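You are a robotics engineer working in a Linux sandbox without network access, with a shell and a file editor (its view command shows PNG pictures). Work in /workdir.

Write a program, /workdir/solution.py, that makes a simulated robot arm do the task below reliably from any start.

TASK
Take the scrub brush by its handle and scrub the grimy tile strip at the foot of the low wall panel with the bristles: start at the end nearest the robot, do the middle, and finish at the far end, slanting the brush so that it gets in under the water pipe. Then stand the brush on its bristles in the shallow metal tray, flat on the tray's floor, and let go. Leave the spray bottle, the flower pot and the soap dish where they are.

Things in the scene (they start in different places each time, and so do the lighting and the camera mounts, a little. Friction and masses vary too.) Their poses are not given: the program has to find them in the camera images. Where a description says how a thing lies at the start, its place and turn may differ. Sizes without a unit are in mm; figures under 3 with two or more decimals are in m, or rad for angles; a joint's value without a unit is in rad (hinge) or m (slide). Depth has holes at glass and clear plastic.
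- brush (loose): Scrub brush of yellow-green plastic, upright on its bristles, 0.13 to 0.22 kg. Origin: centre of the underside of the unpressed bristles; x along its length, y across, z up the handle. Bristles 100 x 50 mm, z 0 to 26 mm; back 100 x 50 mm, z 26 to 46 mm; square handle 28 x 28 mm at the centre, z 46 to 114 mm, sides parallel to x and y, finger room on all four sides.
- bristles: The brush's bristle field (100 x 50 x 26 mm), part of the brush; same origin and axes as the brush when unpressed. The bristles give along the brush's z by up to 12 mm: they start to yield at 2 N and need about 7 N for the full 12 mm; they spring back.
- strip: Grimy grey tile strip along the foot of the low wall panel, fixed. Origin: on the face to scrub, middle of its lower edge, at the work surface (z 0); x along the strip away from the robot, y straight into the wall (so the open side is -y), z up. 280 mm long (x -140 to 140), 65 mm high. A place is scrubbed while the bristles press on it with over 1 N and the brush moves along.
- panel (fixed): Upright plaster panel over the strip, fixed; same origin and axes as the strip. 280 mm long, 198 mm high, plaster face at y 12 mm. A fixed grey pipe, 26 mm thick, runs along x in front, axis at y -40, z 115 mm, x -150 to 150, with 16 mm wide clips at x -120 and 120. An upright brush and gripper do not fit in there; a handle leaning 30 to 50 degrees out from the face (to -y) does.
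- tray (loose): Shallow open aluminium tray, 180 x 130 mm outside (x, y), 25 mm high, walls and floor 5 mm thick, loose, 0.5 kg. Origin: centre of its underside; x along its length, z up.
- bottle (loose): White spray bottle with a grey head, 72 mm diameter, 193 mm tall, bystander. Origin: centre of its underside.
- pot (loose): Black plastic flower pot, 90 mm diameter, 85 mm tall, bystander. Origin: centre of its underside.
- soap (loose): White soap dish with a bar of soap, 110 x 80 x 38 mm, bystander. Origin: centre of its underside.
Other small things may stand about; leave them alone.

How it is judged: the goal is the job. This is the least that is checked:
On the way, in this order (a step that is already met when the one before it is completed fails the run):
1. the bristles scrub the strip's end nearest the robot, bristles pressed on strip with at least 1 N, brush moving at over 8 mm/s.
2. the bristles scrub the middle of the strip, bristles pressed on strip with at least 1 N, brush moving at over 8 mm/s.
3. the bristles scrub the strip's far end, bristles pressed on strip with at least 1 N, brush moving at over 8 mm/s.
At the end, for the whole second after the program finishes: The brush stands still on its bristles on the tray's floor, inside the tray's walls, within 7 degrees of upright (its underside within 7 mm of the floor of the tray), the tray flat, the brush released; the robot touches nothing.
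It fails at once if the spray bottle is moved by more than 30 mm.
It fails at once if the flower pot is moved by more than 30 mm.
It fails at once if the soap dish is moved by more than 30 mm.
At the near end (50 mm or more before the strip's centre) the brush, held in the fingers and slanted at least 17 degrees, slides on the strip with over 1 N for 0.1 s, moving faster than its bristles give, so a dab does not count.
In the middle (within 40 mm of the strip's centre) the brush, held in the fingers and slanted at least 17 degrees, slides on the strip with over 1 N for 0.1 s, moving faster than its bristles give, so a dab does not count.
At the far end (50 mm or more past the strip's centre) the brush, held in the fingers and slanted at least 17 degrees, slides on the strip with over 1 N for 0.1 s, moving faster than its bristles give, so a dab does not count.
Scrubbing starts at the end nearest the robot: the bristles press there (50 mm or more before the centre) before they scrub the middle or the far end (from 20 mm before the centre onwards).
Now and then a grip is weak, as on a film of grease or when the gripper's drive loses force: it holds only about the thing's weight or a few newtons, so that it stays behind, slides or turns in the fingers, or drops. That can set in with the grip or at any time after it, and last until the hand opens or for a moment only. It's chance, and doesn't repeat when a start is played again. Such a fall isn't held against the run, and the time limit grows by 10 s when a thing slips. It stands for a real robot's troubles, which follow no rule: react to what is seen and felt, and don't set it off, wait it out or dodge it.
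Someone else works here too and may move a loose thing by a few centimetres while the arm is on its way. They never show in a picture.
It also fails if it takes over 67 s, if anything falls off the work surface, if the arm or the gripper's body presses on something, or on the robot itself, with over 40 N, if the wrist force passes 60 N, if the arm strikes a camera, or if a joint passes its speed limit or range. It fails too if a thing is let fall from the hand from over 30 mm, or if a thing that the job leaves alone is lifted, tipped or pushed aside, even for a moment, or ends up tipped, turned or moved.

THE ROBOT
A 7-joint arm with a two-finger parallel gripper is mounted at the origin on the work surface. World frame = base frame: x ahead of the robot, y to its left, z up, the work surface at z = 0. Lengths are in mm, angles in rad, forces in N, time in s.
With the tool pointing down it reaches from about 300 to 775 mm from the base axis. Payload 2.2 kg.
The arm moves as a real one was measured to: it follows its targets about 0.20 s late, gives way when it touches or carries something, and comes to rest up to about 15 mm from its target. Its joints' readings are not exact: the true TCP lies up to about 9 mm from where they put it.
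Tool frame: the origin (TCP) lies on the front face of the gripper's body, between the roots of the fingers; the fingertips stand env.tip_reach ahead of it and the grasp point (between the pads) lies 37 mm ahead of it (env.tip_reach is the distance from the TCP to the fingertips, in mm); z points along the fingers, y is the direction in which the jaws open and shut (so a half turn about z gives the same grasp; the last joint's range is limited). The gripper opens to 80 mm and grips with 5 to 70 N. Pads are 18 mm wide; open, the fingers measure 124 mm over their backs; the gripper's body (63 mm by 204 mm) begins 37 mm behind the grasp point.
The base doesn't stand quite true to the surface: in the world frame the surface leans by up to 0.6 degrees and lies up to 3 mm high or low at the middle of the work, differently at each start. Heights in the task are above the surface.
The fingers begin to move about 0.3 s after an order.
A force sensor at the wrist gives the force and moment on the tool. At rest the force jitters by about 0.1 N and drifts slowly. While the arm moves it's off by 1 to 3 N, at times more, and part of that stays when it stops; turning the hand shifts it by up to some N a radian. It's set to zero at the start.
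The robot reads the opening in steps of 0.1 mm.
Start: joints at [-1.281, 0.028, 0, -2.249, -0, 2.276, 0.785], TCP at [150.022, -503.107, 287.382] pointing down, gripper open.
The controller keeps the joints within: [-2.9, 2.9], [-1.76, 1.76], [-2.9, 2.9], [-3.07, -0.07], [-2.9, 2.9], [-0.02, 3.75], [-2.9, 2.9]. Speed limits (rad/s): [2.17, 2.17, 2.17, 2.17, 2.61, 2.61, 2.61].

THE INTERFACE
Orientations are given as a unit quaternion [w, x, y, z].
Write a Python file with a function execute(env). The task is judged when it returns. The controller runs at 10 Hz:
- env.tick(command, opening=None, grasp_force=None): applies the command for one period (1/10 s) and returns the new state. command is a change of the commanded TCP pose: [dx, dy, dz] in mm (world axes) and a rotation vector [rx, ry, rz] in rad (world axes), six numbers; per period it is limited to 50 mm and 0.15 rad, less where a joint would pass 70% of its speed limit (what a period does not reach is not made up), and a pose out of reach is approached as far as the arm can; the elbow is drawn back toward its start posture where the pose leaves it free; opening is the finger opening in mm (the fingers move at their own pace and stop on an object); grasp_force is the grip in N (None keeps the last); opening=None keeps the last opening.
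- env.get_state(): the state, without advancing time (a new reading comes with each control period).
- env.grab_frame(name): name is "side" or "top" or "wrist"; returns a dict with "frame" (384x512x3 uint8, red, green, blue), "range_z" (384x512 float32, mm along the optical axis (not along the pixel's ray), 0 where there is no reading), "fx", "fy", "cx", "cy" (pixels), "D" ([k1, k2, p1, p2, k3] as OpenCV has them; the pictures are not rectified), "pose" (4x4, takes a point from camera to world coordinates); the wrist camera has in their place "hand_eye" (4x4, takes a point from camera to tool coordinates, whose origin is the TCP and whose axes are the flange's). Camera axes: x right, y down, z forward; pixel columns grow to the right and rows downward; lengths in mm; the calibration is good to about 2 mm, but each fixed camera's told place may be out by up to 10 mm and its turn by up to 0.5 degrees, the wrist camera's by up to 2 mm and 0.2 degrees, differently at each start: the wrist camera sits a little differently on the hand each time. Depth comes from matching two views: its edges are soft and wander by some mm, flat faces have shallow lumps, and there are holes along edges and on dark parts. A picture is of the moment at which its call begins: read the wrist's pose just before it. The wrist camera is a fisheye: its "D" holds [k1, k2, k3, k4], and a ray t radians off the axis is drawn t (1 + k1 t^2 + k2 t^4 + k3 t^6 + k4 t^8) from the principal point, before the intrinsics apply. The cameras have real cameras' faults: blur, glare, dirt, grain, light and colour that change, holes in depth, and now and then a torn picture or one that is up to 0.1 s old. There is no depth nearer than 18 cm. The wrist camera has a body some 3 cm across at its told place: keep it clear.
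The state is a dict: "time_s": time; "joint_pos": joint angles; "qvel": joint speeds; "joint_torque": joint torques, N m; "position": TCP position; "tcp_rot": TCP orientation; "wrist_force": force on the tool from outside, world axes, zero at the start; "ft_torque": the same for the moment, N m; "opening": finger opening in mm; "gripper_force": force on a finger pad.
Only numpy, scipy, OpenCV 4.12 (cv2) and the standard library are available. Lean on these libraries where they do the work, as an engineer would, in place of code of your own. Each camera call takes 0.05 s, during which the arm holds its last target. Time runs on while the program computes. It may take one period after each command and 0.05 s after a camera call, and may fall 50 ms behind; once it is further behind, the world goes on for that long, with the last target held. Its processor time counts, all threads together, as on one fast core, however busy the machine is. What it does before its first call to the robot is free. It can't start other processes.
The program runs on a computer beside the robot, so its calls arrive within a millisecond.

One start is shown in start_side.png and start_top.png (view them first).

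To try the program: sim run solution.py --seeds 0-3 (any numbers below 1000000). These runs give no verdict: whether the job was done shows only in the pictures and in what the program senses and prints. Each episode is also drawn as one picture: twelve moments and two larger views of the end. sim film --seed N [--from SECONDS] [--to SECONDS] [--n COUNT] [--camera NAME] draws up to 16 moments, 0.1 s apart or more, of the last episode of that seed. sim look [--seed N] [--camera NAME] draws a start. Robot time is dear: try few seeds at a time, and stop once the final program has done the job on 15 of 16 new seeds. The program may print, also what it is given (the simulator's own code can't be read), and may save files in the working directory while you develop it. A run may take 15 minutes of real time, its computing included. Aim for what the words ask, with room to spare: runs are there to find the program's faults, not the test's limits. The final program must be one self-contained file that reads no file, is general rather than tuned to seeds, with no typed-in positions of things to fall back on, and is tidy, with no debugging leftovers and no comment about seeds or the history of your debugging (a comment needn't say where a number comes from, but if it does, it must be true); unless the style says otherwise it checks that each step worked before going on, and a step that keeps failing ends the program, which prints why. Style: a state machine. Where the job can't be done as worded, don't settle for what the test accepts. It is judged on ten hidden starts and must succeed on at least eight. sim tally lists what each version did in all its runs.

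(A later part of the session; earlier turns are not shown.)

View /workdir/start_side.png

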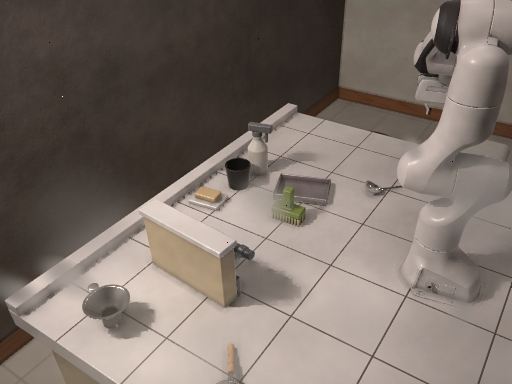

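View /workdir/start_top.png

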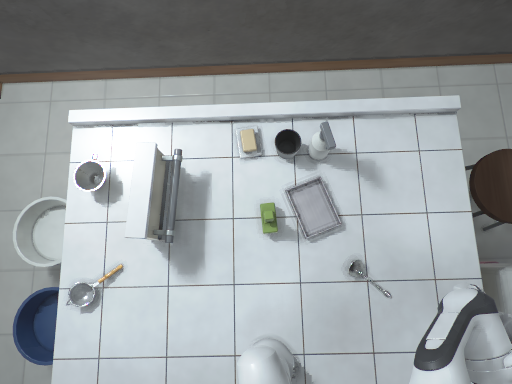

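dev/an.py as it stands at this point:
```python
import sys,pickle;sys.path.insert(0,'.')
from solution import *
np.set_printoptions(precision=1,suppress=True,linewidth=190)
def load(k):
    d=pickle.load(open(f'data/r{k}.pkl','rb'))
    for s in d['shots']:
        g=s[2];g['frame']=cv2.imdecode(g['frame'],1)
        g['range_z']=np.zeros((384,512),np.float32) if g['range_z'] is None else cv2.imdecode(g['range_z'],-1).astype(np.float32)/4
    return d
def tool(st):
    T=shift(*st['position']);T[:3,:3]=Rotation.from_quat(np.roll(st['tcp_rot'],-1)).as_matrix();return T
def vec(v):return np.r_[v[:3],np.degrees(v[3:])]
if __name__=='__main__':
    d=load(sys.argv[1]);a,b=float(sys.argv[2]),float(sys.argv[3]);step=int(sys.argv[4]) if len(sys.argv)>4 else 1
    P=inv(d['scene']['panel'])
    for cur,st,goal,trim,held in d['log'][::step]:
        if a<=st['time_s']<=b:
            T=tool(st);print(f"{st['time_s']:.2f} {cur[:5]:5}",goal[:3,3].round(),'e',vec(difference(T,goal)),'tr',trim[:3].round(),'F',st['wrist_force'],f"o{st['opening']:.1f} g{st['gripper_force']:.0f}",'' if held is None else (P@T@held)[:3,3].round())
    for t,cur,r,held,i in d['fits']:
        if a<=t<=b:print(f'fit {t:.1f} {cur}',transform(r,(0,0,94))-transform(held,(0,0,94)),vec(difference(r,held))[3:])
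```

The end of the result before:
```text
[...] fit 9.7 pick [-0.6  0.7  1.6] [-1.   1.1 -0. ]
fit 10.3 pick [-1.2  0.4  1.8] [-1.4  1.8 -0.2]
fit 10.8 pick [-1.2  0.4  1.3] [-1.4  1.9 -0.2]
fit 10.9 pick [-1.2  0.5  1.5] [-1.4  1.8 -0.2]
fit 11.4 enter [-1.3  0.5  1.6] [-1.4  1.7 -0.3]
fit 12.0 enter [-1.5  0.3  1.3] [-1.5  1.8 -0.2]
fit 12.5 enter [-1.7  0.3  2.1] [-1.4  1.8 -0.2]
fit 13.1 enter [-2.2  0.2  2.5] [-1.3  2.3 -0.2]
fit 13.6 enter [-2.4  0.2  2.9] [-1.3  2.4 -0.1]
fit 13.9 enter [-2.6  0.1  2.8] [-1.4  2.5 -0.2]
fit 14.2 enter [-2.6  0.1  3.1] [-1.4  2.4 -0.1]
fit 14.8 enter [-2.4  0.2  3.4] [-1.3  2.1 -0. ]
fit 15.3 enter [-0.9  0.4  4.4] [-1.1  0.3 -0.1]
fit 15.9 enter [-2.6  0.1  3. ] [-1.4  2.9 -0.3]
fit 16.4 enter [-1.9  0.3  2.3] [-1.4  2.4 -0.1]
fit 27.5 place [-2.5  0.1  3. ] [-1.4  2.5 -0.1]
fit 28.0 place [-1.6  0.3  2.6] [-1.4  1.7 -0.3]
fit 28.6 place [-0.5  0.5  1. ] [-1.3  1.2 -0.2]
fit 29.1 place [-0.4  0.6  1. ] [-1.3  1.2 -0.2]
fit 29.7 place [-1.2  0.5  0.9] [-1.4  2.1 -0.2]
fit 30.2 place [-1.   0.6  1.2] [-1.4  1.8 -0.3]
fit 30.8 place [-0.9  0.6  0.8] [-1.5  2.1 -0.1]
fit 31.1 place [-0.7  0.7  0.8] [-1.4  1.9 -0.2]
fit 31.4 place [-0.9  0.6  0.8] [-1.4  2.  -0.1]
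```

View /workdir/pics/film_13_3.png

```bash
cd /workdir; python3 dev/an.py 0 13.6 26.2 2 | grep -v ^fit | cut -c1-150
```

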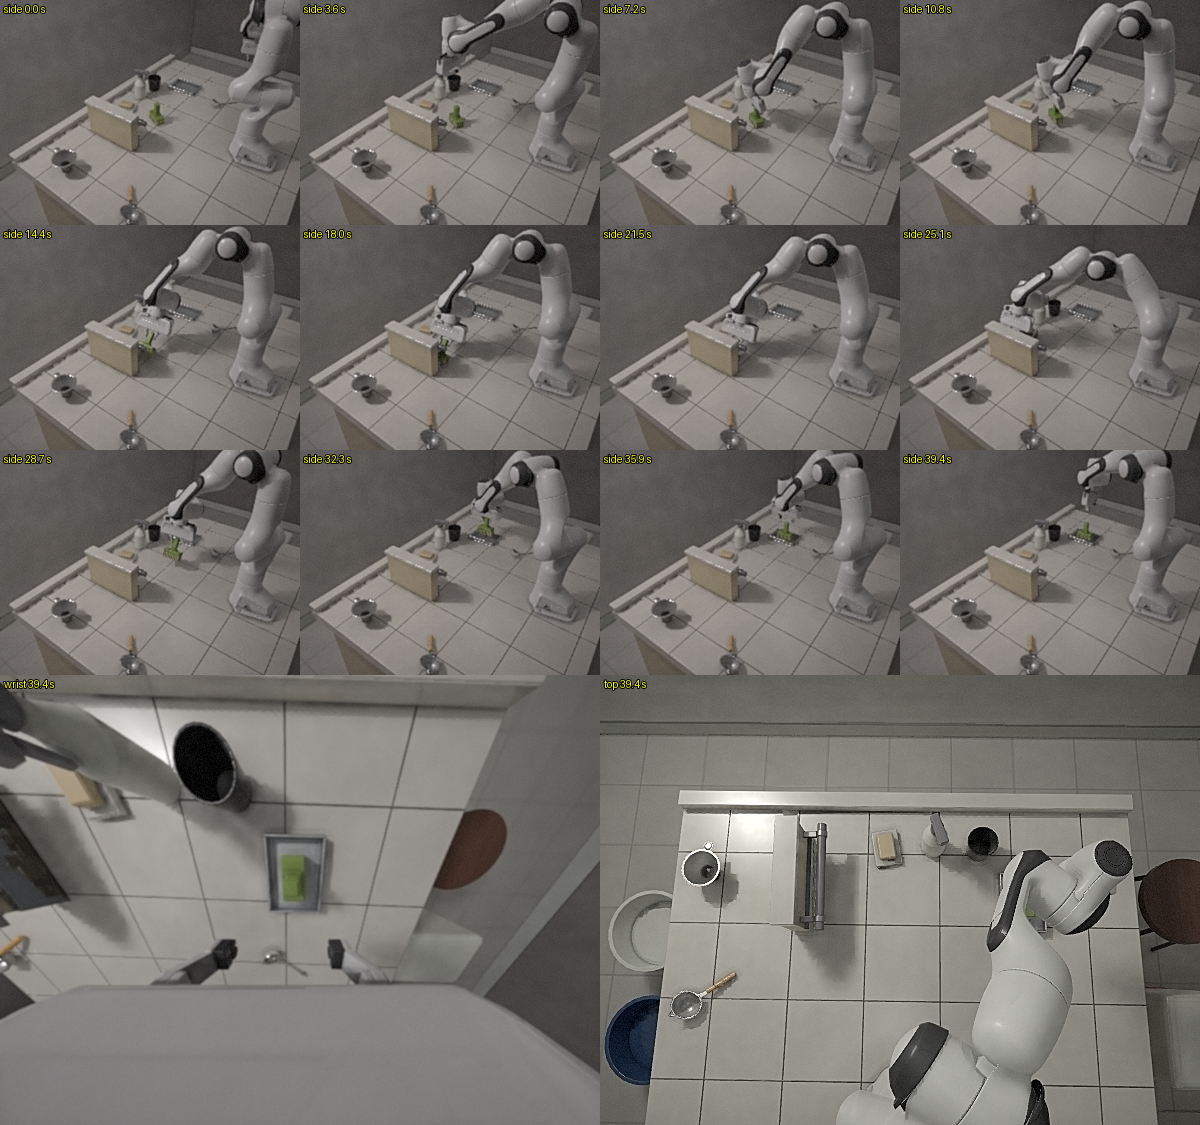

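```text
13.78 enter [485.  89. 140.] e [ 1.3  0.3 -0.9 -0.   0.1  0. ] tr [7. 3. 1.] F [-0.7 -0.8 -1.7] o27.6 g65 [-99. -88.  36.]
14.03 enter [485.  89. 140.] e [ 1.8  0.3 -1.4  0.2  0.   0.1] tr [6. 3. 1.] F [-0.6 -0.2 -1.9] o27.6 g65 [-98. -88.  36.]
14.23 enter [485.  89. 135.] e [1.2 0.5 2.2 0.4 0.1 0.2] tr [6. 3. 1.] F [-0.1 -0.3 -2.3] o27.6 g65 [-99. -87.  35.]
14.48 enter [485.  89. 130.] e [-0.6  1.   2.3  0.7  0.4  0.3] tr [5. 3. 1.] F [-0.3 -0.  -2.5] o27.6 g65 [-102.  -86.   30.]
14.68 enter [485.  89. 125.] e [-1.4  1.3  3.6  0.9  0.7  0.4] tr [6. 2. 1.] F [-0.5 -0.  -2.3] o27.6 g65 [-103.  -85.   27.]
14.93 enter [485.  89. 120.] e [-1.   0.1  3.   0.7  0.5  0.3] tr [6. 2. 1.] F [-0.6 -0.4 -2.1] o27.6 g65 [-102.  -87.   21.]
15.13 enter [485.  89. 115.] e [-0.4 -0.9  3.9  0.5  0.4  0.1] tr [7. 2. 1.] F [-0.2 -0.1 -1.9] o27.6 g65 [-101.  -88.   17.]
15.33 enter [485.  89. 110.] e [-0.1 -1.   4.2  0.3  0.2  0.1] tr [7. 2. 1.] F [-0.1 -0.3 -2.4] o27.6 g65 [-100.  -89.   12.]
15.58 enter [485.  89. 105.] e [ 0.2 -0.2  4.4  0.2  0.1  0.1] tr [7. 2. 1.] F [-1.  -0.3  0.6] o27.6 g65 [-100.  -88.    7.]
15.78 enter [485.  89. 109.] e [ 0.1  0.6 -0.6  0.  -0.1 -0. ] tr [7. 3. 1.] F [-0.2 -0.6  1.5] o27.6 g65 [-99. -87.   6.]
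16.03 enter [485.  91. 113.] e [ 3.1  0.5 -3.2  0.2 -0.4  0.1] tr [7. 2. 1.] F [-0.5 -0.6 -2.4] o27.6 g65 [-96. -85.   8.]
16.23 enter [484.  99. 119.] e [ 3.9 -5.5 -8.   0.5 -0.5  0.4] tr [6. 2. 1.] F [ 0.6 -1.2 -1.4] o27.6 g65 [-96. -82.   9.]
16.43 enter [484. 116. 119.] e [  3.2 -10.7  -6.8   0.7  -0.4   0.9] tr [5. 1. 3.] F [-0.8 -0.5 -1.9] o27.6 g65 [-98. -71.  10.]
16.68 enter [484. 131. 119.] e [ 2.1 -7.5 -5.2  0.4 -0.3  1.1] tr [4. 0. 5.] F [-0.  -0.4 -2.3] o27.6 g65 [-99. -53.  11.]
16.88 enter [483. 139. 119.] e [ 1.6 -6.9 -4.   0.2 -0.2  0.8] tr [ 4. -1.  7.] F [-0.4  0.2 -2.6] o27.6 g65 [-99. -44.  12.]
17.13 enter [483. 141. 119.] e [ 1.9 -4.1 -1.8  0.1 -0.1  0.4] tr [3. 0. 8.] F [-0.  -0.  -2.2] o27.6 g65 [-99. -40.  14.]
17.33 enter [483. 141. 119.] e [ 2.5 -3.9 -0.3  0.1 -0.1  0. ] tr [2. 2. 9.] F [-0.1 -0.4 -2.3] o27.6 g65 [-97. -40.  16.]
17.53 enter [483. 141. 119.] e [ 2.4 -2.   0.4  0.2 -0.  -0.1] tr [1. 4. 9.] F [-0.3 -0.5 -2.6] o27.6 g65 [-97. -38.  17.]
17.78 enter [483. 141. 119.] e [ 1.9  0.7  0.6  0.1 -0.  -0.1] tr [-1.  4.  9.] F [ 0.  -0.  -2.3] o27.6 g65 [-98. -35.  17.]
17.98 enter [483. 141. 119.] e [ 1.7  1.4  0.6  0.1 -0.  -0.1] tr [-1.  4.  9.] F [-0.1 -0.2 -2.2] o27.6 g65 [-98. -35.  17.]
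18.23 enter [483. 141. 119.] e [ 1.7  1.5  0.6  0.2 -0.  -0.1] tr [-2.  3.  8.] F [ 0.  -0.3 -2.2] o27.6 g65 [-98. -35.  17.]
18.43 enter [483. 143. 119.] e [ 1.6 -0.2  0.6  0.2 -0.  -0.1] tr [-3.  3.  8.] F [ 0.2 -0.7 -2. ] o27.6 g65 [-98. -34.  17.]
18.63 enter [483. 147. 119.] e [ 1.  -1.1  0.5  0.1 -0.1  0. ] tr [-4.  3.  8.] F [ 0.1 -0.3 -2.2] o27.6 g65 [-99. -31.  17.]
18.88 enter [483. 151. 119.] e [ 0.1 -0.3  0.6 -0.  -0.1  0.1] tr [-4.  3.  8.] F [ 0.1 -0.1 -2.4] o27.6 g65 [-100.  -27.   17.]
19.08 enter [483. 155. 119.] e [-0.4 -1.2  0.7 -0.1 -0.1  0.1] tr [-4.  3.  7.] F [-0.1 -0.4 -2.2] o27.6 g65 [-100.  -24.   17.]
19.33 enter [483. 159. 119.] e [-1.2 -0.9  0.8 -0.1 -0.   0. ] tr [-4.  3.  7.] F [-0.2 -0.5 -1.9] o27.6 g65 [-101.  -19.   17.]
19.53 enter [483. 163. 119.] e [-1.7 -2.2  0.9 -0.2 -0.   0. ] tr [-3.  3.  7.] F [ 0.  -0.7 -2.1] o27.6 g65 [-102.  -17.   17.]
19.73 enter [483. 167. 119.] e [-1.2 -5.5  1.1 -0.3 -0.1 -0.1] tr [-2.  3.  6.] F [-0.5 -3.  -1.8] o27.6 g65 [-101.  -16.   17.]
19.98 scrub [482. 171. 119.] e [-1.  -8.7  1.2 -0.4 -0.2 -0.1] tr [-2.  3.  6.] F [-0.8 -3.8 -2.2] o27.6 g65 [-101.  -16.   17.]
20.18 scrub [482. 172. 119.] e [-1.  -9.5  1.2 -0.5 -0.2 -0.2] tr [-1.  3.  5.] F [-0.8 -4.7 -2.7] o27.6 g65 [-101.  -15.   17.]
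20.43 scrub [487. 173. 119.] e [ -5.5 -10.5   1.2  -0.5  -0.2  -0.2] tr [-1.  3.  5.] F [-1.1 -4.5 -2.6] o27.6 g65 [-101.  -15.   17.]
20.63 scrub [496. 174. 119.] e [-12.1 -10.8   2.   -0.4  -0.3  -0.4] tr [-0.  3.  5.] F [-1.3 -4.7 -2.9] o27.6 g65 [-98. -15.  18.]
20.83 scrub [505. 175. 119.] e [-12.4 -11.1   3.1  -0.1  -0.8  -0.8] tr [2. 3. 4.] F [-1.1 -5.5 -2.1] o27.6 g65 [-87. -14.  19.]
21.08 scrub [514. 175. 119.] e [ -9.3 -11.4   1.9  -0.1  -1.1  -0.9] tr [3. 3. 3.] F [-2.  -5.6 -2. ] o27.6 g65 [-74. -14.  18.]
21.28 scrub [523. 176. 119.] e [ -9.1 -11.7   0.9  -0.1  -0.8  -0.7] tr [4. 3. 2.] F [-1.7 -5.4 -1.9] o27.6 g65 [-66. -14.  17.]
21.53 scrub [532. 177. 119.] e [ -5.8 -12.1   0.2   0.   -0.5  -0.5] tr [5. 3. 2.] F [-1.6 -5.7 -2.2] o27.6 g65 [-55. -14.  16.]
21.73 scrub [541. 177. 119.] e [ -7.  -12.4  -0.4   0.   -0.2  -0.4] tr [5. 3. 2.] F [-1.  -5.6 -1.5] o27.6 g65 [-47. -14.  16.]
21.93 scrub [550. 178. 119.] e [ -7.2 -12.6  -0.4   0.   -0.1  -0.3] tr [5. 3. 2.] F [-1.7 -6.1 -1.6] o27.6 g65 [-39. -14.  16.]
22.18 scrub [560. 178. 119.] e [ -6.  -12.7  -0.5   0.1  -0.   -0.3] tr [5. 3. 2.] F [-1.5 -6.5 -2.1] o27.6 g65 [-29. -14.  16.]
22.38 scrub [569. 178. 119.] e [ -7.1 -12.7  -0.4   0.    0.1  -0.2] tr [5. 3. 3.] F [-2.1 -5.9 -2.4] o27.6 g65 [-21. -14.  16.]
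22.63 scrub [578. 179. 119.] e [ -5.2 -12.8  -0.2  -0.    0.1  -0.2] tr [5. 3. 3.] F [-1.1 -6.4 -1.7] o27.6 g65 [-10. -14.  16.]
22.83 scrub [587. 179. 119.] e [ -6.9 -12.8  -0.4  -0.    0.1  -0.1] tr [5. 3. 3.] F [-1.6 -6.6 -2.5] o27.6 g65 [ -3. -14.  16.]
23.03 scrub [596. 179. 119.] e [ -7.4 -12.7  -0.2  -0.1   0.1  -0.1] tr [5. 3. 3.] F [-0.9 -6.8 -2. ] o27.6 g65 [  6. -14.  16.]
23.28 scrub [605. 179. 119.] e [ -6.3 -12.5  -0.3  -0.1   0.1  -0.1] tr [5. 3. 3.] F [-1.  -6.7 -2.4] o27.6 g65 [ 16. -14.  16.]
23.48 scrub [614. 179. 119.] e [ -7.2 -12.4  -0.3  -0.1   0.1  -0. ] tr [5. 3. 3.] F [-1.3 -6.1 -2.4] o27.6 g65 [ 24. -14.  16.]
23.73 scrub [623. 180. 119.] e [ -5.3 -12.2  -0.1  -0.1   0.1  -0. ] tr [5. 3. 3.] F [-1.3 -6.5 -1.7] o27.6 g65 [ 35. -14.  16.]
23.93 scrub [632. 180. 119.] e [ -6.9 -12.2  -0.3  -0.1   0.1  -0. ] tr [5. 3. 3.] F [-1.1 -6.6 -1.7] o27.6 g65 [ 43. -14.  16.]
24.13 scrub [641. 180. 119.] e [ -7.3 -12.2  -0.1  -0.1   0.1   0. ] tr [5. 3. 3.] F [-1.8 -6.6 -2.3] o27.6 g65 [ 51. -14.  16.]
24.38 scrub [650. 180. 119.] e [ -6.2 -12.1  -0.3  -0.1   0.1   0. ] tr [5. 3. 3.] F [-1.6 -6.5 -2.1] o27.6 g65 [ 61. -14.  16.]
24.58 scrub [659. 180. 119.] e [ -7.2 -12.   -0.3  -0.1   0.1   0. ] tr [5. 3. 3.] F [-1.6 -7.  -1.8] o27.6 g65 [ 70. -14.  16.]
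24.83 scrub [669. 180. 119.] e [ -5.3 -11.9  -0.1  -0.1   0.1   0. ] tr [5. 3. 3.] F [-1.4 -6.8 -2.4] o27.6 g65 [ 81. -14.  16.]
25.03 scrub [678. 180. 119.] e [ -6.7 -11.8  -0.2  -0.    0.1   0.1] tr [5. 3. 4.] F [-1.2 -6.4 -2. ] o27.6 g65 [ 88. -14.  16.]
25.23 scrub [682. 180. 119.] e [ -3.6 -11.7  -0.2   0.    0.1   0. ] tr [5. 3. 4.] F [-0.9 -6.2 -2.4] o27.6 g65 [ 96. -14.  16.]
25.53 leave [681. 168. 118.] e [ 1.  -0.1 -0.2 -0.  -0.   0. ] tr [6. 3. 4.] F [-1.1 -6.3 -2.1] o27.6 g65 [ 99. -15.  15.]
25.73 leave [678. 162. 118.] e [ 4.6  0.2 -0.3  0.1  0.1 -0.4] tr [5. 4. 4.] F [-0.5 -0.3 -2.1] o27.6 g65 [101. -20.  15.]
25.98 leave [667. 150. 118.] e [13.5  7.2 -2.6  0.7  0.7 -0.7] tr [5. 5. 4.] F [ 0.4 -0.7 -3.1] o27.6 g65 [ 98. -24.  14.]
26.18 leave [640. 146. 119.] e [27.6  7.2 -8.1  0.8  1.3 -0.1] tr [4. 5. 4.] F [ 1.6  0.2 -0.9] o27.7 g65 [ 82. -28.  10.]
```

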